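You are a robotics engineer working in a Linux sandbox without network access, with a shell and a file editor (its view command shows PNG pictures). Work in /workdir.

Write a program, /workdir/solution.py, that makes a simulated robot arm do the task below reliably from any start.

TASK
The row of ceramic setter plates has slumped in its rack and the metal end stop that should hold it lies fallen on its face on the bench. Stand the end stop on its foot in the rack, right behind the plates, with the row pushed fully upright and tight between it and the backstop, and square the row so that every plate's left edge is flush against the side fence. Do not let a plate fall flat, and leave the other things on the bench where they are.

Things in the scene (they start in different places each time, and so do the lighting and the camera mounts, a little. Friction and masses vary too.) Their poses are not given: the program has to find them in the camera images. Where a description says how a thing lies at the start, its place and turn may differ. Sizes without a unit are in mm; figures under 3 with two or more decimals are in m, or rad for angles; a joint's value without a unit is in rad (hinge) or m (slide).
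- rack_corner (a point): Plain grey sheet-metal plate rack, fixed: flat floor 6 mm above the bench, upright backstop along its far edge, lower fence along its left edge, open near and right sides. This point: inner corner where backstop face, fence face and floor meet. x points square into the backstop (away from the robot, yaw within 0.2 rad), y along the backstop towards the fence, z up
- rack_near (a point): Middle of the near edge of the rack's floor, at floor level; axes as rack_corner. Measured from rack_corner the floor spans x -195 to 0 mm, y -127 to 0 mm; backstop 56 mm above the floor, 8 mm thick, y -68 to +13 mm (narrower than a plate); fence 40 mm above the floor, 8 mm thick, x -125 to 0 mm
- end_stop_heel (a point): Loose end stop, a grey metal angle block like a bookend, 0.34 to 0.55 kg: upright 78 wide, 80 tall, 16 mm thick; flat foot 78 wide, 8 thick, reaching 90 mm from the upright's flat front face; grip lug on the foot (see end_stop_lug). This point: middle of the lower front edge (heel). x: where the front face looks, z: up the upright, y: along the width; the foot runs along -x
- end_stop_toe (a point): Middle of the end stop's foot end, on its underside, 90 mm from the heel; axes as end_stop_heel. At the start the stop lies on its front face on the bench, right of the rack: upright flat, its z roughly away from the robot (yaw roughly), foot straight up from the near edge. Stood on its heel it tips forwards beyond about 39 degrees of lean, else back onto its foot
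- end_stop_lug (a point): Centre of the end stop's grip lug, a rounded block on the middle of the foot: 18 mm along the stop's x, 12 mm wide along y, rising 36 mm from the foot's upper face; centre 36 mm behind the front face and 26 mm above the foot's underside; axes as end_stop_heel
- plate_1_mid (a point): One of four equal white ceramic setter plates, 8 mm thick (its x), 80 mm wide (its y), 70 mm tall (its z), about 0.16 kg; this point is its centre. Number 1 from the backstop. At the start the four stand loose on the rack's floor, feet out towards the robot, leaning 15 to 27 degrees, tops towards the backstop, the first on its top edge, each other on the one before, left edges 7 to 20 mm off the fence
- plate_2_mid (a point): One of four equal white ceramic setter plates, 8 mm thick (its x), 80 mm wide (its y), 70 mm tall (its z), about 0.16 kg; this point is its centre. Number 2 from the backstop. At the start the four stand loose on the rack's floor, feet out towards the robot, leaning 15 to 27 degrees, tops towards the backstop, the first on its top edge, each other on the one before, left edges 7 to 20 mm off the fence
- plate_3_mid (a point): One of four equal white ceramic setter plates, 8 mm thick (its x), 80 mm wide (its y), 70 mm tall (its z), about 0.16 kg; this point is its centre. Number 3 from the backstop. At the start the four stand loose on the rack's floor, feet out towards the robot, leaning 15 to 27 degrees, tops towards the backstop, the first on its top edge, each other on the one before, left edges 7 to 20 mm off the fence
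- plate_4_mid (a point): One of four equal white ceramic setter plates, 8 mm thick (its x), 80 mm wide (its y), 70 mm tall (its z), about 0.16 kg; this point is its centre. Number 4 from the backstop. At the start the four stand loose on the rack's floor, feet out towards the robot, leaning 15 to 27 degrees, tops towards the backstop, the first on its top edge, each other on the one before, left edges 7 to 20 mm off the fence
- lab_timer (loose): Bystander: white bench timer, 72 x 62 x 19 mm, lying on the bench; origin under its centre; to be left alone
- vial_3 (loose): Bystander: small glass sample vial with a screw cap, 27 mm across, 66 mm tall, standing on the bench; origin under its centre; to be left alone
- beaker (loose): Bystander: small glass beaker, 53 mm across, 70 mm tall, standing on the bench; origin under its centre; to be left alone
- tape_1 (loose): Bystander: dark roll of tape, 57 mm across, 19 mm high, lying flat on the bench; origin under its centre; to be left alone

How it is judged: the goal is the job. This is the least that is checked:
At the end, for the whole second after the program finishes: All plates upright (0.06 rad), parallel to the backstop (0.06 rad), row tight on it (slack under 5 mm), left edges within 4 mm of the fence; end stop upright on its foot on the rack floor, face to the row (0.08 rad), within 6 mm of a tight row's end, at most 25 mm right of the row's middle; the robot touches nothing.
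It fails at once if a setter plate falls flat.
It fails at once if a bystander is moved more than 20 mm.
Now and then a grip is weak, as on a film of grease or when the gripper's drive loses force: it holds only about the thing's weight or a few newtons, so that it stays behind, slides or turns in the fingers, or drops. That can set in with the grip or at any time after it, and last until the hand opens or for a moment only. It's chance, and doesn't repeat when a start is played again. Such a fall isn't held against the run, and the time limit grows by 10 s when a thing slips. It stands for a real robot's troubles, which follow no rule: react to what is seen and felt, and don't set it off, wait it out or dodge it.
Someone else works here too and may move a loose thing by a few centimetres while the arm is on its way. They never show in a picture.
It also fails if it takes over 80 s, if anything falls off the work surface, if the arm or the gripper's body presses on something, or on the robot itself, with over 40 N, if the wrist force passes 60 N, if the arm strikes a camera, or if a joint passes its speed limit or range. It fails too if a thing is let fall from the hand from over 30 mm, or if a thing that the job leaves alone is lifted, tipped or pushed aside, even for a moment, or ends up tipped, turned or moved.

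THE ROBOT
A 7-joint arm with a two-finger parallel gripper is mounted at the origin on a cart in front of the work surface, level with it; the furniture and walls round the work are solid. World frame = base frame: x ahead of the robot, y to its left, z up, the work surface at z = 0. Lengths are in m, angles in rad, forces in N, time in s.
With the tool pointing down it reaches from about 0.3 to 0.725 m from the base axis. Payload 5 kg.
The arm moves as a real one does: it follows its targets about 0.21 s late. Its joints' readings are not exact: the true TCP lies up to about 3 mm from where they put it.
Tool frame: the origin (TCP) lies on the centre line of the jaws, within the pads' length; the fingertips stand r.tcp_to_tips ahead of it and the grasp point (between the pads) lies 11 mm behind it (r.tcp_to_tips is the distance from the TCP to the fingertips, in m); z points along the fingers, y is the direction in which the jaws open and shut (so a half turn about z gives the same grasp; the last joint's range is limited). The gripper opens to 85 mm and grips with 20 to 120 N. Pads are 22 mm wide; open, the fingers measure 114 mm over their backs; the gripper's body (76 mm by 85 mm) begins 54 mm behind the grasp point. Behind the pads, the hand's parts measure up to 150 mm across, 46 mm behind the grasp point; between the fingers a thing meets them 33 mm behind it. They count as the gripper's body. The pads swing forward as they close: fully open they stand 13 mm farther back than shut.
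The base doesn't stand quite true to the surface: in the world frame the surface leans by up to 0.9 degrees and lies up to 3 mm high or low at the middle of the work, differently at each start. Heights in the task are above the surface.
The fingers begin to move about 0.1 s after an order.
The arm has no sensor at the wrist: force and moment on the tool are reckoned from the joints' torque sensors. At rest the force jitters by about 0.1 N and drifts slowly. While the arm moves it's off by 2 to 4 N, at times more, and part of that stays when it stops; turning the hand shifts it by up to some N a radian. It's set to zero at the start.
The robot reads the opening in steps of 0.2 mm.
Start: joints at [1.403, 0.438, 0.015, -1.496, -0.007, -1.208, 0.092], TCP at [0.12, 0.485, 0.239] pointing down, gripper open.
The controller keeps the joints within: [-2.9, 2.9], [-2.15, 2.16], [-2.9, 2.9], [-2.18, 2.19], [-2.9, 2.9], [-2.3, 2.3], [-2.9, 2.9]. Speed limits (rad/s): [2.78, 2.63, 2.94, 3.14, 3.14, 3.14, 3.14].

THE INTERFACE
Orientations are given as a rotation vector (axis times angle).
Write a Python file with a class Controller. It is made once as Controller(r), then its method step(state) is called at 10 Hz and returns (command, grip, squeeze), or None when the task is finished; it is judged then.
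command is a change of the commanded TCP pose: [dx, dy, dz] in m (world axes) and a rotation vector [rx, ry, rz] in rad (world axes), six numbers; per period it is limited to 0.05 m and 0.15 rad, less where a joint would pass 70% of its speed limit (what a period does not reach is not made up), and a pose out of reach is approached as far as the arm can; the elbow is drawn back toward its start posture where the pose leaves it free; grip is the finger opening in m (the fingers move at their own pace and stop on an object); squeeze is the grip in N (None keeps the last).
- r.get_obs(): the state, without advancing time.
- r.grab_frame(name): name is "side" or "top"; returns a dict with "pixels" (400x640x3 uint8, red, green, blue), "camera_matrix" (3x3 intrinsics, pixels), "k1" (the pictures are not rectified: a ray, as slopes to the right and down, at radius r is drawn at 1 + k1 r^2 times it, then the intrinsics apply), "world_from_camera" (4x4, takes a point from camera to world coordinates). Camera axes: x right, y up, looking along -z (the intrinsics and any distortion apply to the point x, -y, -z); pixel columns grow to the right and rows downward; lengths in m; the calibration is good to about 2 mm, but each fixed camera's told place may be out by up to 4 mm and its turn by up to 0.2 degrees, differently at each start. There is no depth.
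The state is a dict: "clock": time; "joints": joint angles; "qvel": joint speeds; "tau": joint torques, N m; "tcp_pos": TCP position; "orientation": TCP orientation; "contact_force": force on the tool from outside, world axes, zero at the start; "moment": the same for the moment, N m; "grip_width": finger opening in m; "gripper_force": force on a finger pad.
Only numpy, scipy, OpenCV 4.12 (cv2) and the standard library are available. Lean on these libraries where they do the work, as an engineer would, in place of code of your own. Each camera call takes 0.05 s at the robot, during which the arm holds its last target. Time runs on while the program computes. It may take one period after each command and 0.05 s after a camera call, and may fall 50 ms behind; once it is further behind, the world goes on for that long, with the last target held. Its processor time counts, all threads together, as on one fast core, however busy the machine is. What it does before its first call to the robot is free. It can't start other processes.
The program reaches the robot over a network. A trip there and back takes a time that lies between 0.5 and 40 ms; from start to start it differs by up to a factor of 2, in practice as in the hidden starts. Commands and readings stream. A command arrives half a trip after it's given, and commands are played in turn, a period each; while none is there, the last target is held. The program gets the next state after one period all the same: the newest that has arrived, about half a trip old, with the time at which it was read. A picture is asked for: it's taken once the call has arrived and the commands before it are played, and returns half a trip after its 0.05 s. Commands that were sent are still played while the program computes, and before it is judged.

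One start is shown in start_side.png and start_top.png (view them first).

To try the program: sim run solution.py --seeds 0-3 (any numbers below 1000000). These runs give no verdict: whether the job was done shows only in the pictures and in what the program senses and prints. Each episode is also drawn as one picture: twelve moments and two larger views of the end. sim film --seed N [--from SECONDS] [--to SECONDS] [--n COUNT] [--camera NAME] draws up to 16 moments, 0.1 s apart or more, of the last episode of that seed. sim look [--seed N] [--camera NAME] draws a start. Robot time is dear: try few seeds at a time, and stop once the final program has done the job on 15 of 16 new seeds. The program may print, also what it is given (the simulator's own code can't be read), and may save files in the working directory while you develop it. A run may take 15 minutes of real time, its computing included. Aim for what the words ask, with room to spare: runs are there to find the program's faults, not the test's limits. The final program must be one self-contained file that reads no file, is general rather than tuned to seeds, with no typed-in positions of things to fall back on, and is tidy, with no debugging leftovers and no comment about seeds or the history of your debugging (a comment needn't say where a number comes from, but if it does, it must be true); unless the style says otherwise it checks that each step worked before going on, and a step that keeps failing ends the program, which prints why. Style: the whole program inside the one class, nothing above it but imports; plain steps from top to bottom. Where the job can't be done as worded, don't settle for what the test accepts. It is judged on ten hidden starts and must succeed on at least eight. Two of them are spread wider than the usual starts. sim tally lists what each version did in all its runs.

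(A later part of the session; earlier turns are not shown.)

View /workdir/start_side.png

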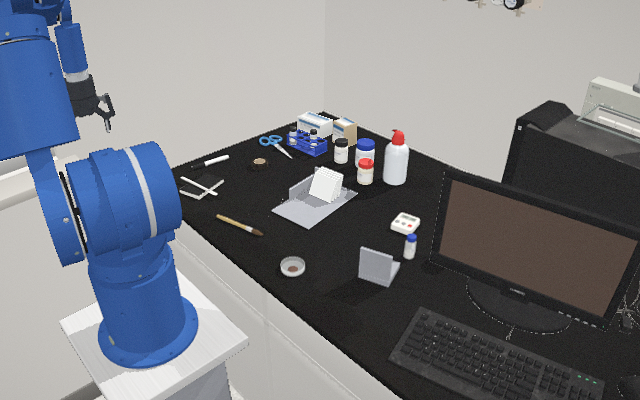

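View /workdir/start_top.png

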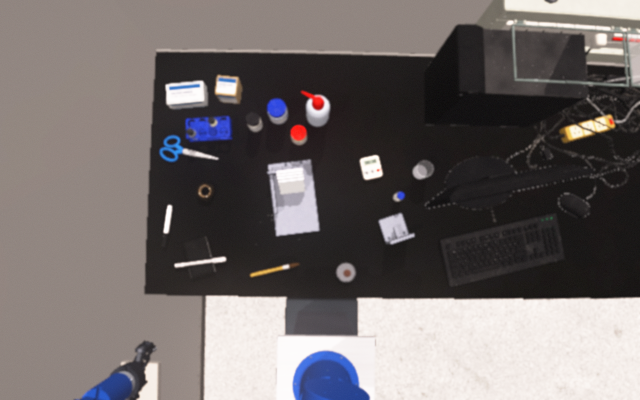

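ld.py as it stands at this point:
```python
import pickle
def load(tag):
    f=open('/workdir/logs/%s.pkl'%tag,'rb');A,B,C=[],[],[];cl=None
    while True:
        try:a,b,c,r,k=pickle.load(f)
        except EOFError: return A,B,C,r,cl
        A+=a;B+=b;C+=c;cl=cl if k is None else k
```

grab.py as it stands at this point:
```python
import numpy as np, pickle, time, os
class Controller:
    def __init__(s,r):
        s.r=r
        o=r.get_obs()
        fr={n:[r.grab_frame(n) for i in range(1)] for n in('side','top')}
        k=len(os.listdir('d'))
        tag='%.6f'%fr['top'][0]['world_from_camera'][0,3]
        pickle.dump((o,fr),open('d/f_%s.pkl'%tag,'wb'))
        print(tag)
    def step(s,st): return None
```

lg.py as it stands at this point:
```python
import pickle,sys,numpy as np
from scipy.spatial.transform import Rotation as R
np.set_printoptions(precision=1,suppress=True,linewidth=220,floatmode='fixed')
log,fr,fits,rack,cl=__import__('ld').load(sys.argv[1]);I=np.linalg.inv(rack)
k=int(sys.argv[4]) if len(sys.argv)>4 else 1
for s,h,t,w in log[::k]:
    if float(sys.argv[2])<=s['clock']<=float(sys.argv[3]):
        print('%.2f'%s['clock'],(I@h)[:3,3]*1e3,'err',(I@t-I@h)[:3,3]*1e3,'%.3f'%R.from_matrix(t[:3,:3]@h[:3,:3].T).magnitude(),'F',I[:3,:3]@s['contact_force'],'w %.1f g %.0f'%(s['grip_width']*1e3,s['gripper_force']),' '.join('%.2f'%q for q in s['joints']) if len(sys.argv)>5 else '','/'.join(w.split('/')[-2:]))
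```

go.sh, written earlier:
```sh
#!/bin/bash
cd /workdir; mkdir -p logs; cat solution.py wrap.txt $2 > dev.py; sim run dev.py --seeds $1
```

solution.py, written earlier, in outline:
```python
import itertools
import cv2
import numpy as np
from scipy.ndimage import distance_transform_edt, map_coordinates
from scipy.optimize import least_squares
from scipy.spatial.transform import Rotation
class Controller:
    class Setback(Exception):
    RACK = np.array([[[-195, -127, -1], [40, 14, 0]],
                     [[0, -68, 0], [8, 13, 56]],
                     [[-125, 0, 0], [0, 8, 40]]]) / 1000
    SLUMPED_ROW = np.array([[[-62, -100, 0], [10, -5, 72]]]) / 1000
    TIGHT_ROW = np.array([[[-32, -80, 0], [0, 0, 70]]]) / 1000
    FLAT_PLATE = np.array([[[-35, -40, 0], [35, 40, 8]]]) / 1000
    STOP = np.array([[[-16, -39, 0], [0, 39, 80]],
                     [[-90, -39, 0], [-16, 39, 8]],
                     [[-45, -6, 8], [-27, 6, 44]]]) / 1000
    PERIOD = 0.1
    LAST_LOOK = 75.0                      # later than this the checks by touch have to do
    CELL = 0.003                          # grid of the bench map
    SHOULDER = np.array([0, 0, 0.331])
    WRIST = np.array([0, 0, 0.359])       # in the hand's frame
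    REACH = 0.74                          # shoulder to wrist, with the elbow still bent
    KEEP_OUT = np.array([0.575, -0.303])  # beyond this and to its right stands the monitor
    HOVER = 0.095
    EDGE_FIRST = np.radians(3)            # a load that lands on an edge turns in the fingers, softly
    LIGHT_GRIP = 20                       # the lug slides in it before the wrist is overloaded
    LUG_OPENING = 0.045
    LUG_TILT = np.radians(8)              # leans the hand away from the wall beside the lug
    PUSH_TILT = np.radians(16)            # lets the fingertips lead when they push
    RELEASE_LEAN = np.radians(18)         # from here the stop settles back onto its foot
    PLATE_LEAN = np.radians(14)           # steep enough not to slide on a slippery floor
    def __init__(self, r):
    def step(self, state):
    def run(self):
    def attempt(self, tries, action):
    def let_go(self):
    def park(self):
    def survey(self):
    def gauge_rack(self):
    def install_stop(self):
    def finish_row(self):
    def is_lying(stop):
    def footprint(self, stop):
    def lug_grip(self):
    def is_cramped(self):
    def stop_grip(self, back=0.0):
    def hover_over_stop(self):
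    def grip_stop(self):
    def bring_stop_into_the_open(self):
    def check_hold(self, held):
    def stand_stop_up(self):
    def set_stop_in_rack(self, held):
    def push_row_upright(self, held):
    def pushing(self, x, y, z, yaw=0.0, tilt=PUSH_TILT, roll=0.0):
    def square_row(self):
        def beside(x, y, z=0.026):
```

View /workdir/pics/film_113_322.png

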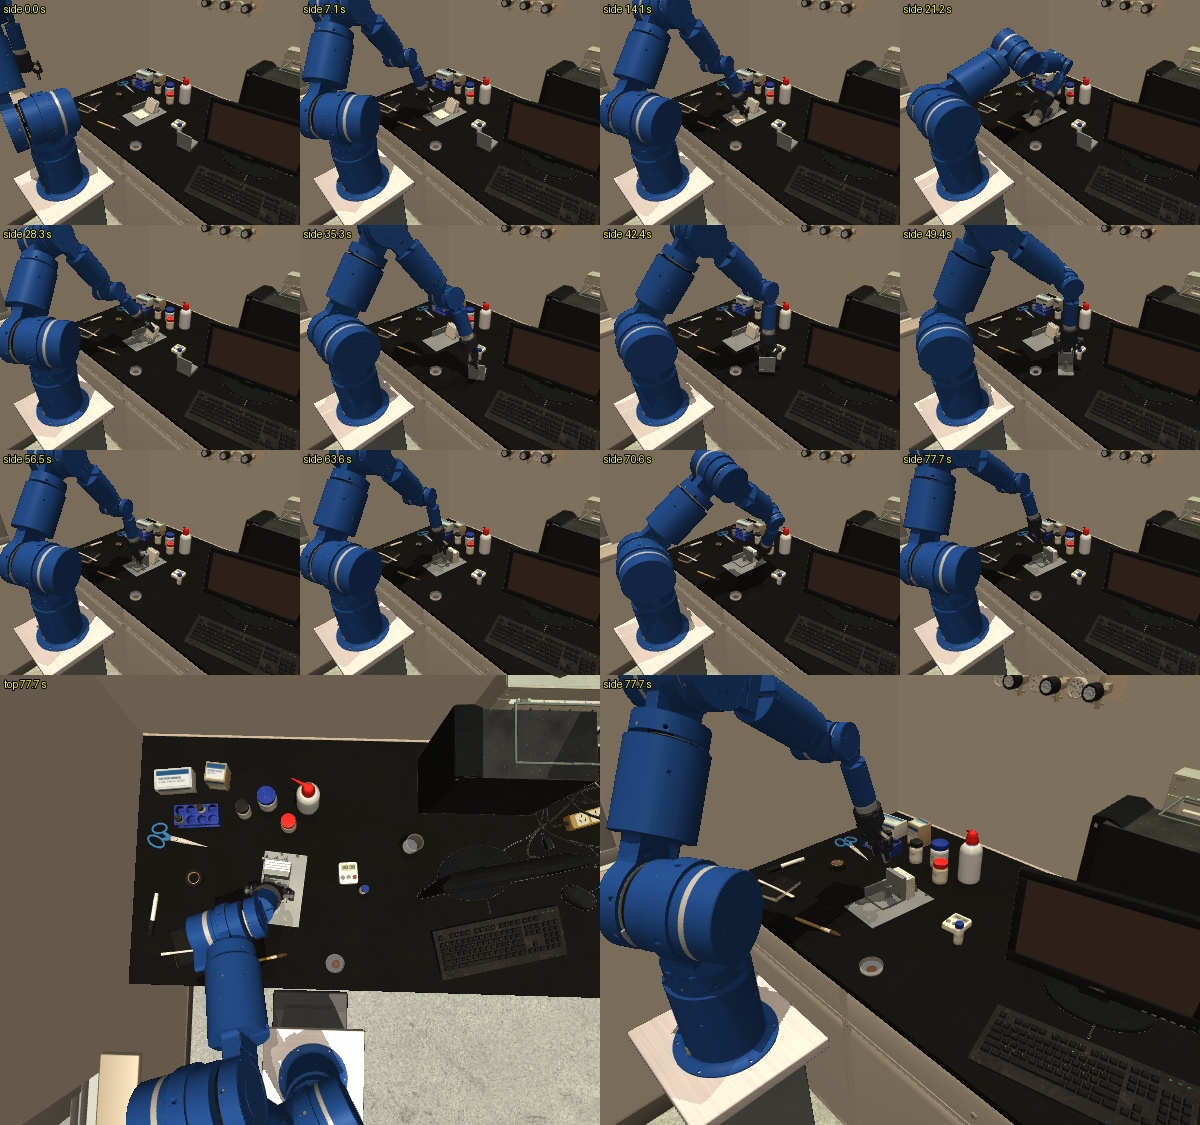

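```bash
cd /workdir && awk 'length>120{print FILENAME": "FNR}' solution.py; md5sum solution.py; sim run solution.py --seeds 400-403 | cut -c1-260
```

```text
aa0eeed68fc4b58d8db32bf231154fb3  solution.py
seed 400: ran (58.68 s, 0.81 s of it while the program computed)
  peaks (forces smoothed over 0.04 s; joint_speed as a share of its limit): {'wrist_N': 24.45, 'joint_speed': 0.62}
  printed:
    Done: the row is upright, tight and square, with the end stop behind it.
seed 401: ran (49.28 s, 0.92 s of it while the program computed)
  peaks (forces smoothed over 0.04 s; joint_speed as a share of its limit): {'wrist_N': 30.71, 'joint_speed': 0.6}; upsets: ['end_stop was moved 19 mm at 8.2 s']
  printed:
    Done: the row is upright, tight and square, with the end stop behind it.
seed 402: ran (50.68 s, 1.02 s of it while the program computed)
  peaks (forces smoothed over 0.04 s; joint_speed as a share of its limit): {'wrist_N': 22.96, 'joint_speed': 0.63}; upsets: ['end_stop was moved 20 mm at 8.4 s']
  printed:
    Done: the row is upright, tight and square, with the end stop behind it.
seed 403: ran (56.87 s, 1.18 s of it while the program computed)
  peaks (forces smoothed over 0.04 s; joint_speed as a share of its limit): {'wrist_N': 33.13, 'joint_speed': 0.59}; upsets: ['end_stop was moved 28 mm at 8.2 s']
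  printed:
    12.4 s, install_stop: the end stop has shifted in the fingers.
    Done: the row is upright, tight and square, with the end stop behind it.
seed 400 drawn, picture: /workdir/pics/film_117_400.png
seed 401 drawn, picture: /workdir/pics/film_117_401.png
seed 402 drawn, picture: /workdir/pics/film_117_402.png
seed 403 drawn, picture: /workdir/pics/film_117_403.png
4 run
```

View /workdir/pics/film_117_403.png

```bash
cd /workdir && sim run solution.py --seeds 404-407 | cut -c1-260
```

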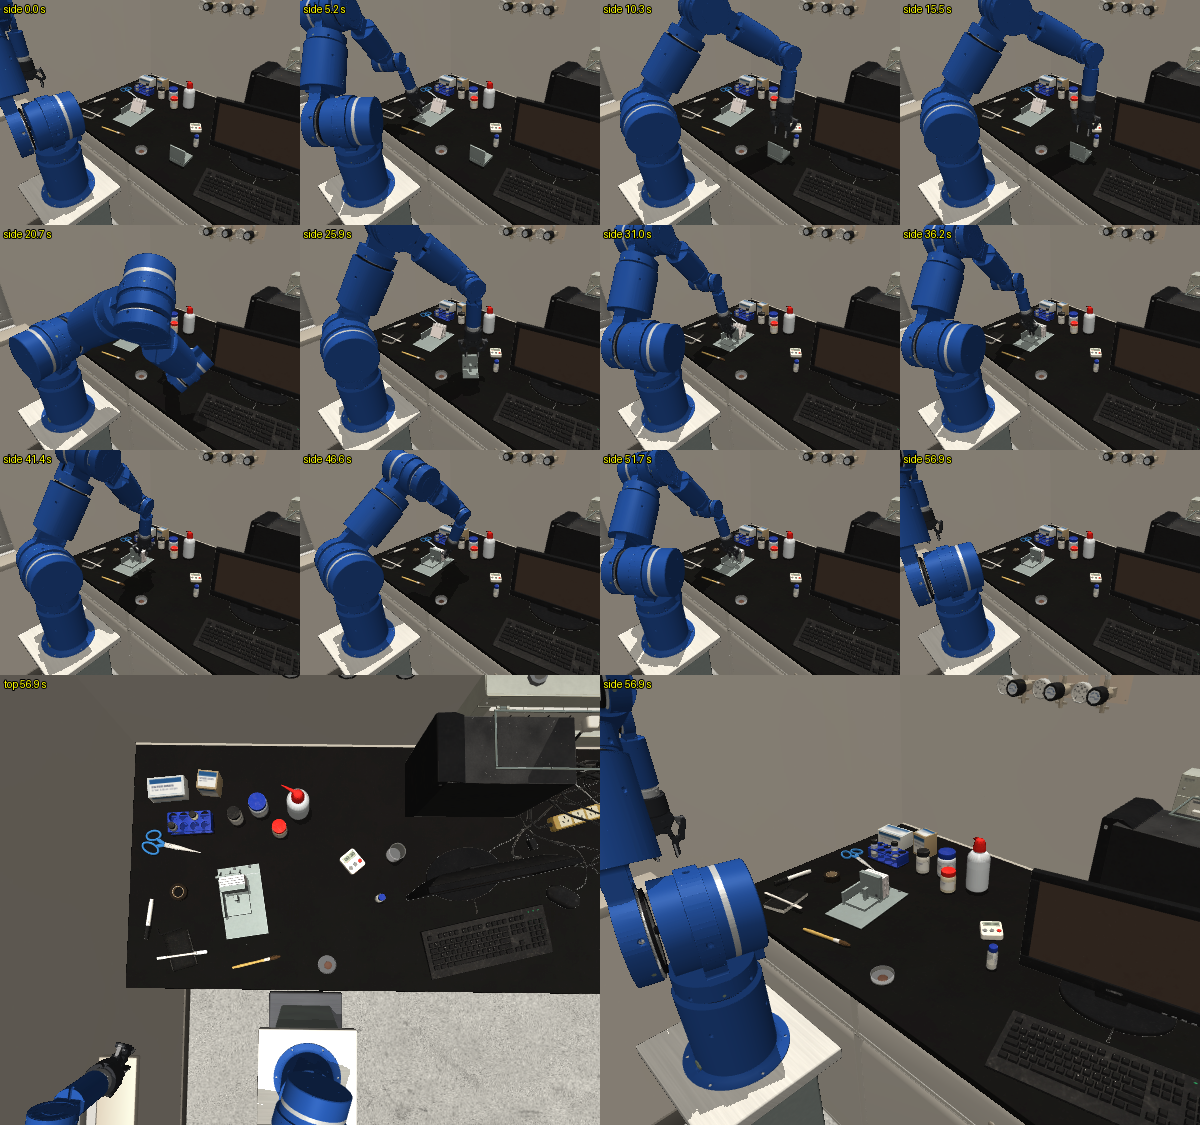

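```text
seed 404: ran (50.89 s, 0.75 s of it while the program computed)
  peaks (forces smoothed over 0.04 s; joint_speed as a share of its limit): {'wrist_N': 26.8, 'joint_speed': 0.62}; upsets: ['end_stop was moved 27 mm at 7.5 s']
  printed:
    Done: the row is upright, tight and square, with the end stop behind it.
seed 405: stopped at 35.36 s: the force at the wrist passed 60 N (35.36 s, 0.82 s of it while the program computed)
  peaks (forces smoothed over 0.04 s; joint_speed as a share of its limit): {'wrist_N': 87.92, 'joint_speed': 0.68}
  printed:
    25.3 s, raise_flat_plate: the load slipped from the fingers.
seed 406: ran (49.8 s, 0.84 s of it while the program computed)
  peaks (forces smoothed over 0.04 s; joint_speed as a share of its limit): {'wrist_N': 32.73, 'joint_speed': 0.6}
  printed:
    Done: the row is upright, tight and square, with the end stop behind it.
seed 407: ran (58.61 s, 1.12 s of it while the program computed)
  peaks (forces smoothed over 0.04 s; joint_speed as a share of its limit): {'wrist_N': 26.54, 'joint_speed': 0.6}
  printed:
    Done: the row is upright, tight and square, with the end stop behind it.
seed 404 drawn, picture: /workdir/pics/film_121_404.png
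seed 405 drawn, picture: /workdir/pics/film_121_405.png
seed 406 drawn, picture: /workdir/pics/film_121_406.png
seed 407 drawn, picture: /workdir/pics/film_121_407.png
4 run
```

```bash
cd /workdir && sim film --seed 405 --from 20.5 --to 35.4 --n 16 --camera side
```

View /workdir/pics/film_121_405.png

```text
picture: /workdir/pics/part_5_405.png
```

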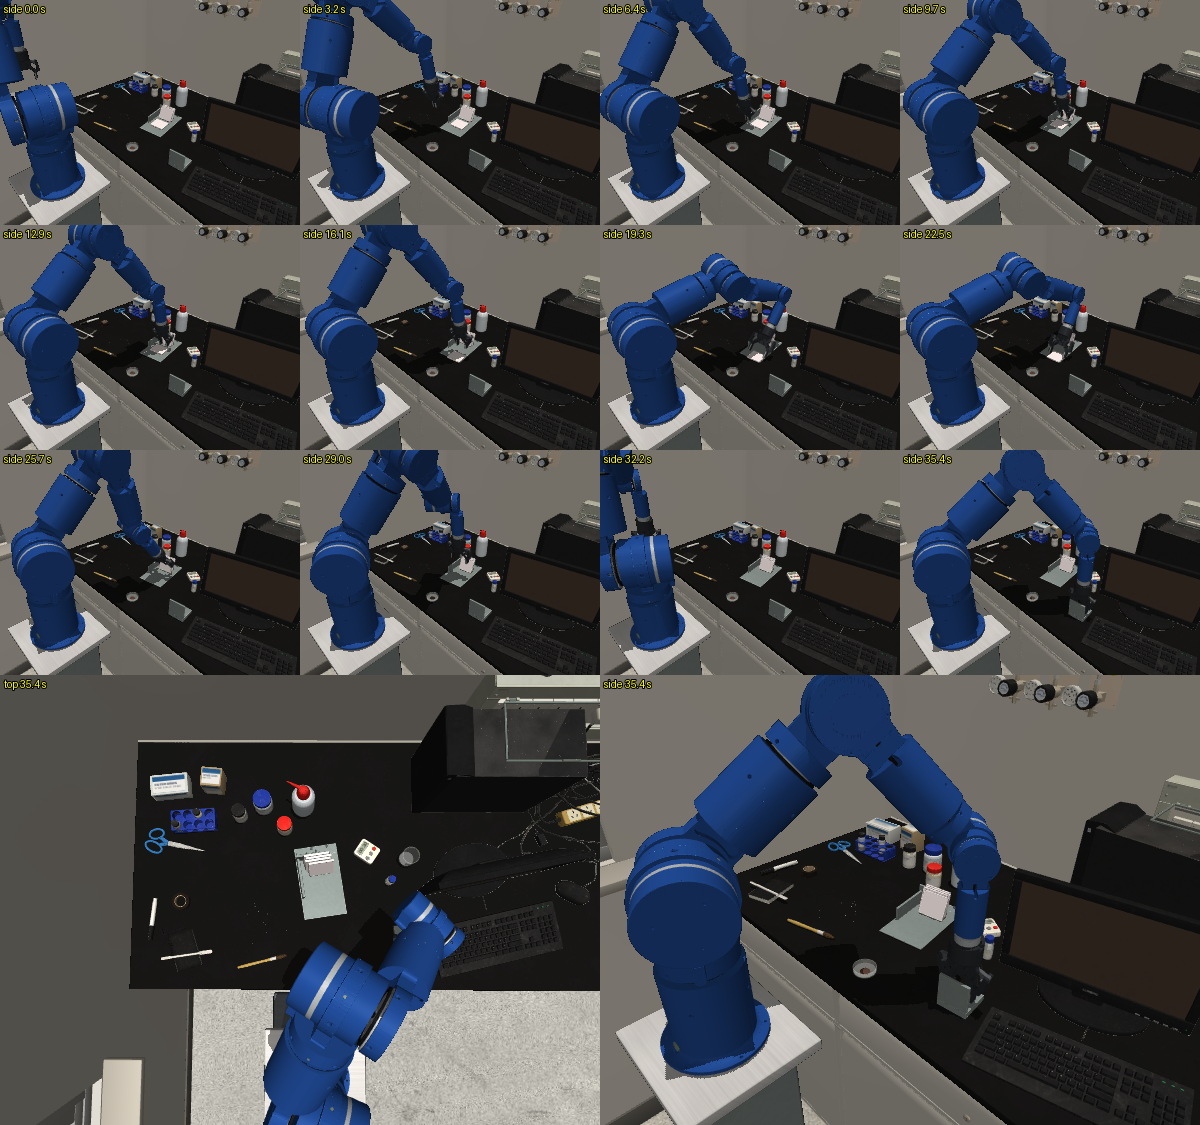

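```bash
cd /workdir && md5sum solution.py; cat ik.py | head -50; cat > tr.py <<'E'
import pickle,glob,numpy as np,re,os
from solution import Controller as C
from ld import load
class Rb:
    tcp_to_tips=.008
    def __init__(s,o,fr): s.fr=fr;s.o=o
    def get_obs(s): return s.o
    def grab_frame(s,n): return s.fr[n][0]
log=load('0.46000')[0]
d=np.array([np.linalg.norm(C.apply(h,C.WRIST)-C.SHOULDER) for s,h,t,w in log]);q=np.array([s['joints'][3] for s,h,t,w in log])
k=np.polyfit(np.cos(q),d**2,1);print('resid',np.abs(np.sqrt(np.polyval(k,np.cos(q)))-d).max(),'min wrist distance at q4=-2.18:',np.sqrt(np.polyval(k,np.cos(2.18))))
R=[]
for f in sorted(glob.glob('d/s*.pkl')):
    o,fr=pickle.load(open(f,'rb'));c=C(Rb(o,fr));c.forces=[np.zeros(3)]
    list(c.survey());list(c.search_for_stop())
    D=lambda h:np.linalg.norm(c.apply(h,c.WRIST)-c.SHOULDER)
    def path(a,b):
        c.target=a;return min(D(c.target) for _ in c.move(b))
    R.append([c.rack[0,3],c.rack[1,3],D(c.pushing(-.137,.004,.028)),path(c.home,c.pushing(-.145,.004,.11)),path(c.home,c.stop_grip(c.HOVER)),path(c.pushing(-.135,-.01,.11),c.stop_grip(c.HOVER)),path(c.pushing(-.08,-.04,.15),c.home),D(c.pushing(-.04,-.058,.04,tilt=np.radians(31))),D(c.pushing(-.12,-.085,.005))])
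R=np.array(R);np.set_printoptions(precision=3,suppress=True);print('rackx racky gauge home>gauge home>stop gauge>stop end>home lean rake');print(R.min(0),np.median(R,0),R.max(0),sep='\n')
E
python3 tr.py
```

```text
aa0eeed68fc4b58d8db32bf231154fb3  solution.py
import numpy as np,pickle
from scipy.spatial.transform import Rotation as R
from scipy.optimize import least_squares
from vis import Controller as C
np.set_printoptions(precision=3,suppress=True,linewidth=200)
c=C()
OFF={0:[0,.0998,.331],2:[0,-.0827,.4201],4:[0,-.0598,.3407],6:[0,0,.3508]}
def fk(q):
    r=R.identity();p=np.zeros(3);P=[]
    for i,s in enumerate([1,1,1,-1,1,-1,1]):
        r=r*R.from_euler('zy'[i%2],s*q[i])
        if i in OFF: p=p+r.apply(OFF[i]);P.append(p)
    return p,r*R.from_euler('z',np.pi),P
def ik(T):
    b=np.arctan2(T[1,3],T[0,3])
    def f(q):
        p,r,_=fk(q);return np.r_[p-T[:3,3],.3*(r*R.from_matrix(T[:3,:3]).inv()).as_rotvec(),1e-3*q[2]]
    s=least_squares(f,[b,.6,0,-1.6,0,-.9,0]);return s.x,round(float(np.abs(s.fun).max()),4),fk(s.x)[2][2]
D=np.diag([1.,-1,-1,1])
if __name__=='__main__':
    o,fr=pickle.load(open('d/s0.pkl','rb'))
    V={n:dict(fr[n][0],pose=fr[n][0]['world_from_camera']) for n in fr}
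    for a,b in(((441,163),(461,186)),((428.5,256),(436,207))):
        s=least_squares(lambda p:np.r_[c.project(V['side'],p)-a,c.project(V['top'],p)-b],[.5,-.3,.1]);print('monitor',s.x,s.fun)
    d=np.radians
    for x,y in((.40,-.15),(.42,-.25),(.48,-.15),(.55,-.15),(.5,0)):
        for rel in(45,60,75):
            print('stand',x,y,rel,*ik(c.pose(x,y,.035,np.arctan2(y,x)+d(rel),-d(58))@D))
    for x,y in((.44,.15),(.55,.1),(.55,.22)):
        for t in (30,35,45): print('platepick',x,y,t,*ik(c.pose(x,y,.01,0,d(t))@D))
        for t in (25,35,40): print('plateput',x,y,t,*ik(c.pose(x+.12,y+.03,.06,.15,-d(t))@D))
    for x,y,yaw in((.7,.2,.2),(.7,0,.2),(.72,.22,-.2)):
        print('square',x,y,*ik(c.pose(x,y,.03,yaw+np.pi/2,-d(28))@D))
resid 0.04953244854779615 min wrist distance at q4=-2.18: 0.32817064056933737
rackx racky gauge home>gauge home>stop gauge>stop end>home lean rake
[0.601 0.036 0.366 0.362 0.356 0.387 0.406 0.389 0.393]
[0.655 0.146 0.454 0.43  0.408 0.456 0.456 0.448 0.445]
[0.713 0.32  0.524 0.498 0.465 0.523 0.512 0.498 0.506]
```

```bash
cd /workdir && sim run grab.py --seeds 405 >/dev/null; mv d/f_*.pkl d/s405.pkl; cat > tr.py <<'E'
import pickle,glob,numpy as np,sys
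from solution import Controller as C
from ik import fk,R,least_squares
class Rb:
    tcp_to_tips=.008
    def __init__(s,o,fr): s.fr=fr;s.o=o
    def get_obs(s): return s.o
    def grab_frame(s,n): return s.fr[n][0]
def ik(T,q0):
    def f(q):
        p,r,_=fk(q);return np.r_[p-T[:3,3],.3*(r*R.from_matrix(T[:3,:3]).inv()).as_rotvec(),1e-2*q[2]]
    return least_squares(f,q0,method='lm',max_nfev=60).x
V=np.array([2.78,2.63,2.94,3.14,3.14,3.14,3.14])
S=[]
for f in sorted(glob.glob('d/s*.pkl')):
    o,fr=pickle.load(open(f,'rb'));c=C(Rb(o,fr));c.forces=[np.zeros(3)]
    list(c.survey());list(c.search_for_stop());S.append((np.linalg.norm(c.apply(c.pushing(-.137,.004,.028),c.WRIST)-c.SHOULDER),f,c,o))
S.sort(key=lambda s:s[0])
for d,f,c,o in S[:4]+[s for s in S if s[1] in('d/s405.pkl','d/s6.pkl','d/s326.pkl','d/s15.pkl')]:
    def path(a,b,q):
        c.target=a;Q=[q]
        for _ in c.move(b): Q.append(ik(c.target@c.tcp_in_hand,Q[-1]))
        Q=np.array(Q);print('| q4 %.2f v %.2f'%(Q[:,3].min(),(abs(np.diff(Q,axis=0))*10/V).max()),end=' ');return Q[-1]
    print(f,c.rack[:2,3].round(3),end=' ');q0=np.array(o['joints'])
    a=c.pushing(-.145,.004,.11);q=path(c.home,a,q0);b=c.pushing(-.137,.004,.028);path(a,b,q);path(a,c.stop_grip(c.HOVER),q);print(' home>stop',end='');path(c.home,c.stop_grip(c.HOVER),q0);print()
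E
python3 tr.py
```

```text
d/s329.pkl [0.601 0.085] | q4 -2.20 v 0.41 | q4 -2.19 v 0.18 | q4 -2.15 v 0.29  home>stop| q4 -2.10 v 0.49 
d/s207.pkl [0.614 0.051] | q4 -2.19 v 0.41 | q4 -2.23 v 0.75 | q4 -2.14 v 0.38  home>stop| q4 -2.11 v 0.50 
d/s331.pkl [0.629 0.036] | q4 -2.16 v 0.38 | q4 -2.25 v 1.73 | q4 -2.10 v 0.53  home>stop| q4 -2.14 v 0.52 
d/s316.pkl [0.628 0.091] | q4 -2.13 v 0.36 | q4 -2.23 v 1.05 | q4 -2.09 v 0.51  home>stop| q4 -2.10 v 0.50 
d/s6.pkl [0.629 0.081] | q4 -2.13 v 0.36 | q4 -2.22 v 0.99 | q4 -2.09 v 0.48  home>stop| q4 -2.16 v 0.55 
d/s326.pkl [0.622 0.175] | q4 -2.07 v 0.35 | q4 -2.14 v 0.39 | q4 -2.05 v 0.38  home>stop| q4 -2.13 v 0.53 
d/s405.pkl [0.689 0.046] | q4 -2.06 v 0.39 | q4 -1.89 v 0.15 | q4 -1.88 v 0.26  home>stop| q4 -2.11 v 0.51 
d/s15.pkl [0.696 0.192] | q4 -1.82 v 0.29 | q4 -1.74 v 0.13 | q4 -1.70 v 0.71  home>stop| q4 -1.85 v 0.39
```

```bash
cd /workdir && python3 - <<'E'
import glob,numpy as np,os
from ld import load
for f in sorted(glob.glob('logs/*.pkl'),key=os.path.getmtime)[-24:]:
    try: log,fr,fits,rack,cl=load(f[5:-4])
    except Exception as e: continue
    Q=np.array([l[0]['joints'] for l in log]);i=Q[:,3].argmin()
    v=(abs(np.array([l[0]['qvel'] for l in log]))/[2.78,2.63,2.94,3.14,3.14,3.14,3.14]);j=v.max(1).argmax()
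    print(f,rack[:2,3].round(3),'q4 %.2f q3 %.2f'%(Q[i,3],Q[i,2]),log[i][3],'t %.1f'%log[i][0]['clock'],'| v %.2f j%d'%(v.max(),v[j].argmax()+1),log[j][3])
E
cat > pk.txt <<'E'
    def run(s):
        yield from s.survey();yield from s.search_for_stop();yield from s.gauge_rack()
        yield from s.move(s.pushing(-0.1,-0.06,0.13,tilt=0));yield from s.park();s.find_flat_plate()
        yield from s.attempt(1,s.hover_over_stop);yield from s.wait(5)
E
./go.sh 405 pk.txt | tee o.txt | cut -c1-170; T=$(grep -o 'logs/[0-9.]*[0-9]' o.txt | head -1 | cut -d/ -f2); python3 lg.py $T 9 16 1 q | cut -c1-160
```

```text
logs/0.47453.pkl [0.659 0.142] q4 -1.89 q3 -0.17 raise_flat_plate/rake_plate_clear/move t 13.8 | v 0.62 j7 finish_row/square_row/move
logs/0.49973.pkl [0.689 0.18 ] q4 -1.82 q3 -0.29 gauge_rack/move t 2.4 | v 0.55 j7 finish_row/square_row/move
logs/0.46146.pkl [0.648 0.115] q4 -1.93 q3 -0.37 gauge_rack/move t 2.8 | v 0.58 j7 finish_row/square_row/move
logs/0.46324.pkl [0.683 0.176] q4 -1.83 q3 0.61 finish_row/square_row/move t 35.3 | v 0.61 j7 finish_row/tighten_row/move
logs/0.49648.pkl [0.708 0.131] q4 -1.80 q3 0.47 install_stop/stand_stop_up/move t 14.6 | v 0.59 j7 finish_row/tighten_row/move
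logs/0.46381.pkl [0.604 0.269] q4 -1.93 q3 -0.22 raise_flat_plate/rake_plate_clear/move t 13.7 | v 0.62 j7 finish_row/tighten_row/move
logs/0.45672.pkl [0.697 0.192] q4 -1.97 q3 0.81 install_stop/stand_stop_up/move t 35.3 | v 0.64 j7 finish_row/tighten_row/move
logs/0.45843.pkl [0.667 0.282] q4 -2.01 q3 0.82 install_stop/stand_stop_up/move t 14.8 | v 0.64 j7 finish_row/tighten_row/move
logs/0.48186.pkl [0.628 0.086] q4 -1.98 q3 0.67 install_stop/stand_stop_up/move t 14.0 | v 0.63 j7 finish_row/tighten_row/move
logs/0.44846.pkl [0.716 0.05 ] q4 -1.98 q3 0.87 install_stop/stand_stop_up/move t 19.7 | v 0.63 j7 install_stop/hover_over_stop/move
logs/0.47542.pkl [0.692 0.09 ] q4 -1.99 q3 0.79 install_stop/stand_stop_up/move t 15.4 | v 0.59 j7 install_stop/hover_over_stop/move
logs/0.44968.pkl [0.63  0.184] q4 -1.97 q3 0.72 install_stop/stand_stop_up/move t 14.1 | v 0.66 j7 finish_row/tighten_row/move
logs/0.45790.pkl [0.657 0.29 ] q4 -2.07 q3 -0.30 install_stop/bring_stop_into_the_open/let_go/feel/feel t 14.0 | v 0.58 j7 finish_row/tighten_row/move
logs/0.48648.pkl [0.696 0.091] q4 -2.01 q3 0.92 install_stop/stand_stop_up/move t 14.4 | v 0.63 j7 install_stop/hover_over_stop/move
logs/0.44268.pkl [0.708 0.042] q4 -2.00 q3 0.88 install_stop/stand_stop_up/move t 14.5 | v 0.61 j7 install_stop/hover_over_stop/move
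logs/0.46186.pkl [0.63  0.155] q4 -2.00 q3 0.52 finish_row/square_row/move t 34.9 | v 0.63 j7 finish_row/tighten_row/move
logs/0.45866.pkl [0.677 0.236] q4 -1.99 q3 0.87 install_stop/stand_stop_up/move t 14.4 | v 0.63 j7 install_stop/hover_over_stop/move
logs/0.46725.pkl [0.688 0.144] q4 -2.03 q3 -0.21 install_stop/bring_stop_into_the_open/let_go/feel/feel t 15.1 | v 0.60 j7 finish_row/tighten_row/move
logs/0.47736.pkl [0.619 0.185] q4 -1.97 q3 0.83 install_stop/stand_stop_up/move t 13.3 | v 0.63 j7 install_stop/hover_over_stop/move
logs/0.46585.pkl [0.644 0.043] q4 -2.01 q3 -0.38 gauge_rack/move t 3.0 | v 0.58 j7 install_stop/hover_over_stop/move
logs/0.46574.pkl [0.707 0.115] q4 -1.98 q3 0.83 install_stop/stand_stop_up/move t 33.9 | v 0.61 j7 install_stop/hover_over_stop/move
logs/0.48782.pkl [0.608 0.172] q4 -2.01 q3 -0.16 raise_flat_plate/rake_plate_clear/move t 20.3 | v 0.61 j7 finish_row/square_row/move
logs/0.46225.pkl [0.66  0.184] q4 -1.98 q3 0.81 install_stop/stand_stop_up/move t 45.1 | v 0.61 j7 install_stop/hover_over_stop/move
logs/0.46000.pkl [0.676 0.169] q4 -1.98 q3 0.66 install_stop/stand_stop_up/move t 43.6 | v 0.59 j7 finish_row/tighten_row/move
seed 405: ran (15.8 s, 0.82 s of it while the program computed)
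  peaks (forces smoothed over 0.04 s; joint_speed as a share of its limit): {'wrist_N': 17.55, 'joint_speed': 0.43}
  printed:
      0.1   see STOP 0.83 [ 403.2 -303.3    0. ] yaw 0.11 lying rack [-334.4 -303.4   -6. ] -0.041
    logs/0.43162.pkl
      6.6 feel [1.  0.1 0. ] after 16.9 tip [-120.1    4.    28. ] F [-0.5 -0.2 -1.   2.2  6.7 11.2]
      6.6 shift x 4.9
     10.5   see FLAT_PLATE 0.83 [599.7 -27.6   5.9] yaw 0.16  rack [-104.4  -59.6   -0.1] 0.009
     13.7   see STOP 0.85 [ 407.9 -302.8    0. ] yaw 0.13 lying rack [-334.6 -303.7   -6. ] -0.020
    maxF 16 at 6.7 draw_off
    0.43162 q4 -2.03..-1.29 q6 -1.21..-0.35 q7 -0.70..0.19
seed 405 drawn, picture: /workdir/pics/film_123_405.png
1 run
9.04 [-189.1   50.4  148.6] err [-67.4 103.8  16.5] 0.217 F [ 1.7 -1.7 -1.9] w 5.9 g 0 0.23 0.54 -0.01 -1.58 0.01 -1.03 -0.15 move
9.14 [-209.6   80.8  154.0] err [-72.0 110.4  17.2] 0.228 F [ 1.0 -2.2 -2.0] w 5.9 g 0 0.29 0.49 -0.01 -1.64 0.00 -1.02 -0.15 move
9.24 [-231.6  114.5  159.8] err [-75.6 114.5  17.6] 0.238 F [ 1.0 -0.7 -2.1] w 5.9 g 0 0.37 0.45 0.00 -1.70 -0.00 -1.00 -0.13 move
9.34 [-255.0  150.0  165.8] err [-77.9 116.7  17.8] 0.243 F [ 1.4 -2.4 -2.1] w 5.9 g 0 0.45 0.40 0.01 -1.75 -0.01 -1.00 -0.11 move
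9.44 [-279.0  186.7  171.9] err [-79.0 117.0  17.7] 0.244 F [ 1.1  0.1 -2.6] w 5.9 g 0 0.53 0.36 0.03 -1.79 -0.01 -1.00 -0.08 move
9.54 [-301.9  225.0  178.2] err [-80.4 114.5  17.3] 0.240 F [ 0.2 -2.3 -1.9] w 5.9 g 0 0.61 0.32 0.05 -1.82 -0.02 -1.00 -0.05 move
9.64 [-325.6  263.4  184.5] err [-79.8 110.0  16.6] 0.232 F [ 0.3 -1.9 -1.9] w 5.9 g 0 0.70 0.30 0.08 -1.84 -0.03 -1.01 -0.01 move
9.74 [-350.6  300.2  190.5] err [-76.1 104.6  15.7] 0.220 F [ 1.8 -0.9 -2.2] w 5.9 g 0 0.78 0.28 0.11 -1.84 -0.04 -1.02 0.03 move
9.84 [-377.3  333.0  194.3] err [-68.7 100.3  16.6] 0.204 F [ 0.6 -2.2 -2.5] w 5.9 g 0 0.85 0.27 0.14 -1.84 -0.04 -1.04 0.06 move
9.94 [-400.5  365.9  199.8] err [-62.4  92.3  15.2] 0.185 F [-0.0 -1.7 -1.2] w 5.9 g 0 0.92 0.27 0.17 -1.82 -0.05 -1.06 0.10 move
10.04 [-420.8  398.1  208.1] err [-56.3  81.1  10.3] 0.163 F [ 0.7 -1.8 -2.2] w 5.9 g 0 0.98 0.27 0.20 -1.79 -0.06 -1.08 0.12 move
10.14 [-440.0  426.8  214.2] err [-48.5  69.1   6.9] 0.138 F [ 0.9 -1.0 -1.3] w 5.9 g 0 1.04 0.28 0.23 -1.76 -0.07 -1.11 0.15 move
10.24 [-457.5  451.6  218.1] err [-39.3  56.5   5.1] 0.112 F [-0.1 -1.4 -1.9] w 5.9 g 0 1.08 0.30 0.25 -1.72 -0.09 -1.13 0.16 move
10.34 [-472.3  472.6  221.1] err [-29.5  42.8   3.3] 0.083 F [-0.5 -2.0 -1.9] w 5.9 g 0 1.12 0.32 0.27 -1.68 -0.09 -1.15 0.17 move
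10.44 [-484.2  489.6  223.6] err [-19.2  28.4   1.1] 0.054 F [ 0.2 -1.8 -1.6] w 5.9 g 0 1.15 0.33 0.28 -1.65 -0.10 -1.17 0.18 move
10.54 [-493.0  502.4  225.4] err [-9.9 13.3 -1.0] 0.026 F [-0.6 -1.0 -1.6] w 5.9 g 0 1.17 0.35 0.29 -1.62 -0.11 -1.18 0.19 hover_over_stop/move
10.82 [-503.7  517.0  224.8] err [ 2.6 -8.0 -1.2] 0.014 F [ 0.1 -3.3 -2.2] w 5.9 g 0 1.20 0.37 0.29 -1.59 -0.11 -1.20 0.19 hover_over_stop/move
10.92 [-504.4  517.6  225.0] err [  6.1 -19.8  -3.0] 0.032 F [ 0.5 -2.6 -2.0] w 18.0 g 0 1.21 0.37 0.29 -1.59 -0.11 -1.20 0.19 hover_over_stop/move
11.02 [-501.7  515.1  225.1] err [  7.5 -32.8  -5.1] 0.050 F [ 0.6 -0.4 -0.6] w 33.0 g 0 1.21 0.37 0.28 -1.59 -0.11 -1.20 0.19 hover_over_stop/move
11.12 [-499.6  507.1  222.5] err [ 10.4 -44.3  -5.1] 0.065 F [ 1.1 -0.5 -0.1] w 44.9 g 0 1.22 0.37 0.26 -1.60 -0.10 -1.20 0.18 hover_over_stop/move
11.22 [-497.2  495.0  219.2] err [ 14.1 -55.7  -5.0] 0.084 F [-1.2 -1.0 -1.6] w 45.0 g 0 1.22 0.36 0.23 -1.62 -0.09 -1.18 0.17 hover_over_stop/move
11.32 [-494.9  480.3  218.3] err [ 18.8 -68.1  -7.8] 0.106 F [ 1.1 -1.1 -2.1] w 45.0 g 0 1.22 0.34 0.21 -1.66 -0.07 -1.17 0.16 hover_over_stop/move
11.42 [-491.1  462.6  217.0] err [ 23.0 -80.9 -10.6] 0.127 F [ 0.3  0.1 -0.1] w 45.0 g 0 1.21 0.32 0.18 -1.70 -0.05 -1.15 0.15 hover_over_stop/move
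11.52 [-485.1  440.1  214.2] err [ 25.6 -91.8 -12.3] 0.145 F [ 0.7 -0.4 -2.1] w 45.0 g 0 1.20 0.29 0.14 -1.74 -0.04 -1.13 0.14 hover_over_stop/move
11.62 [-477.7  413.4  210.6] err [  27.5 -101.3  -13.6] 0.159 F [ 1.9 -2.1 -1.2] w 45.0 g 0 1.19 0.27 0.11 -1.79 -0.02 -1.11 0.12 hover_over_stop/move
11.72 [-469.4  383.5  206.7] err [  29.2 -109.8  -14.9] 0.173 F [ 0.9  0.5 -1.5] w 45.0 g 0 1.16 0.24 0.06 -1.84 -0.00 -1.09 0.09 hover_over_stop/move
11.82 [-460.2  350.7  202.5] err [  30.4 -117.2  -16.2] 0.184 F [ 0.7 -1.0 -2.3] w 45.0 g 0 1.13 0.22 0.02 -1.89 0.01 -1.07 0.06 hover_over_stop/move
11.92 [-450.4  315.4  198.0] err [  31.4 -123.4  -17.2] 0.194 F [-0.4 -1.7 -0.6] w 45.0 g 0 1.10 0.19 -0.03 -1.93 0.02 -1.05 0.02 hover_over_stop/move
12.02 [-440.0  277.8  193.1] err [  32.0 -128.4  -18.1] 0.202 F [ 1.1 -1.1 -1.9] w 45.0 g 0 1.05 0.18 -0.08 -1.97 0.03 -1.03 -0.03 hover_over_stop/move
12.12 [-429.1  238.5  187.9] err [  32.3 -132.2  -18.7] 0.207 F [-0.7 -1.5 -1.1] w 45.0 g 0 0.99 0.17 -0.13 -2.00 0.04 -1.02 -0.09 hover_over_stop/move
12.22 [-417.6  198.3  183.7] err [  31.8 -135.0  -20.3] 0.211 F [-0.5 -2.5 -1.9] w 45.0 g 0 0.91 0.17 -0.19 -2.02 0.05 -1.00 -0.16 hover_over_stop/move
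12.32 [-405.5  157.4  179.7] err [  30.8 -136.7  -22.1] 0.212 F [ 1.0 -1.2 -1.8] w 45.0 g 0 0.83 0.19 -0.24 -2.03 0.06 -0.99 -0.25 hover_over_stop/move
12.42 [-397.5  114.2  172.7] err [  33.6 -135.1  -20.7] 0.208 F [-0.5 -1.0 -2.0] w 45.0 g 0 0.73 0.22 -0.28 -2.03 0.08 -0.98 -0.33 hover_over_stop/move
12.52 [-388.0   71.9  166.4] err [  34.5 -133.0  -19.8] 0.201 F [ 1.3 -0.8 -2.4] w 45.0 g 0 0.62 0.26 -0.32 -2.01 0.09 -0.97 -0.42 hover_over_stop/move
12.62 [-376.3   30.4  161.1] err [  32.7 -129.9  -19.7] 0.193 F [ 0.6 -1.0 -2.0] w 45.0 g 0 0.50 0.31 -0.34 -1.97 0.11 -0.97 -0.50 hover_over_stop/move
12.72 [-364.5  -10.8  155.8] err [  30.3 -124.8  -19.3] 0.183 F [ 0.5 -2.4 -0.5] w 45.0 g 0 0.38 0.36 -0.36 -1.92 0.12 -0.97 -0.57 hover_over_stop/move
12.82 [-351.7  -51.8  150.5] err [  26.1 -117.3  -18.5] 0.173 F [ 1.6 -2.1 -0.7] w 45.0 g 0 0.27 0.42 -0.36 -1.87 0.13 -0.97 -0.62 hover_over_stop/move
12.92 [-343.2  -93.0  146.3] err [  25.6 -106.6  -18.4] 0.155 F [ 1.1 -2.9 -2.8] w 45.0 g 0 0.16 0.47 -0.36 -1.80 0.14 -0.98 -0.66 hover_over_stop/move
13.02 [-335.7 -131.6  142.3] err [ 25.1 -95.1 -18.1] 0.137 F [ 0.3 -2.5 -0.8] w 45.0 g 0 0.07 0.53 -0.35 -1.74 0.14 -1.00 -0.68 hover_over_stop/move
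13.12 [-327.2 -164.7  137.7] err [ 22.7 -85.5 -16.7] 0.121 F [ 0.4 -0.7 -1.8] w 45.0 g 0 -0.02 0.58 -0.34 -1.67 0.14 -1.02 -0.69 hover_over_stop/move
13.22 [-318.8 -193.7  133.2] err [ 19.3 -75.9 -14.7] 0.105 F [ 1.4 -0.6 -2.6] w 45.0 g 0 -0.09 0.62 -0.32 -1.60 0.14 -1.05 -0.70 hover_over_stop/move
13.32 [-312.1 -221.3  129.4] err [ 16.6 -63.9 -13.1] 0.092 F [ 1.5 -2.4 -2.5] w 45.0 g 0 -0.15 0.66 -0.30 -1.53 0.13 -1.07 -0.69 hover_over_stop/move
13.42 [-306.4 -245.3  126.1] err [ 13.8 -51.0 -11.3] 0.073 F [ 3.1 -1.9 -2.2] w 45.0 g 0 -0.21 0.70 -0.28 -1.47 0.12 -1.10 -0.68 hover_over_stop/move
13.52 [-301.5 -265.3  123.3] err [ 10.7 -37.7  -9.4] 0.054 F [ 2.5 -0.9 -2.0] w 45.0 g 0 -0.25 0.73 -0.26 -1.41 0.11 -1.12 -0.67 hover_over_stop/move
13.62 [-297.7 -281.1  121.0] err [  7.4 -24.1  -7.4] 0.035 F [ 1.3 -1.9 -1.7] w 45.0 g 0 -0.28 0.76 -0.25 -1.37 0.10 -1.14 -0.66 hover_over_stop/move
13.72 [-295.0 -292.7  119.2] err [  4.6 -11.9  -5.6] 0.011 F [ 2.0 -1.7 -1.5] w 45.0 g 0 -0.31 0.77 -0.23 -1.34 0.09 -1.15 -0.65 hover_over_stop/move
13.99 [-290.2 -303.0  115.2] err [-0.2 -1.6 -1.6] 0.018 F [ 0.3 -0.6 -0.4] w 45.0 g 0 -0.34 0.79 -0.20 -1.30 0.07 -1.17 -0.63 
14.09 [-290.5 -304.2  114.9] err [ 0.1 -0.4 -1.3] 0.014 F [ 0.9 -1.1 -1.5] w 45.0 g 0 -0.35 0.79 -0.19 -1.30 0.06 -1.17 -0.63 
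14.19 [-289.8 -304.4  114.1] err [-0.6 -0.2 -0.5] 0.008 F [ 1.5 -1.3 -2.6] w 45.0 g 0 -0.35 0.79 -0.18 -1.30 0.06 -1.17 -0.63 
14.29 [-289.0 -304.2  112.9] err [-1.4 -0.4  0.7] 0.002 F [ 0.1 -2.1 -0.6] w 45.0 g 0 -0.36 0.79 -0.17 -1.30 0.05 -1.17 -0.63 
14.39 [-290.5 -303.4  111.5] err [ 0.0 -1.1  2.1] 0.006 F [ 1.0 -1.5 -1.3] w 45.0 g 0 -0.36 0.79 -0.17 -1.30 0.04 -1.17 -0.63 
14.49 [-291.6 -303.2  112.2] err [ 1.2 -1.3  1.4] 0.006 F [ 0.6 -1.8 -1.6] w 45.0 g 0 -0.36 0.79 -0.16 -1.31 0.03 -1.17 -0.63
```

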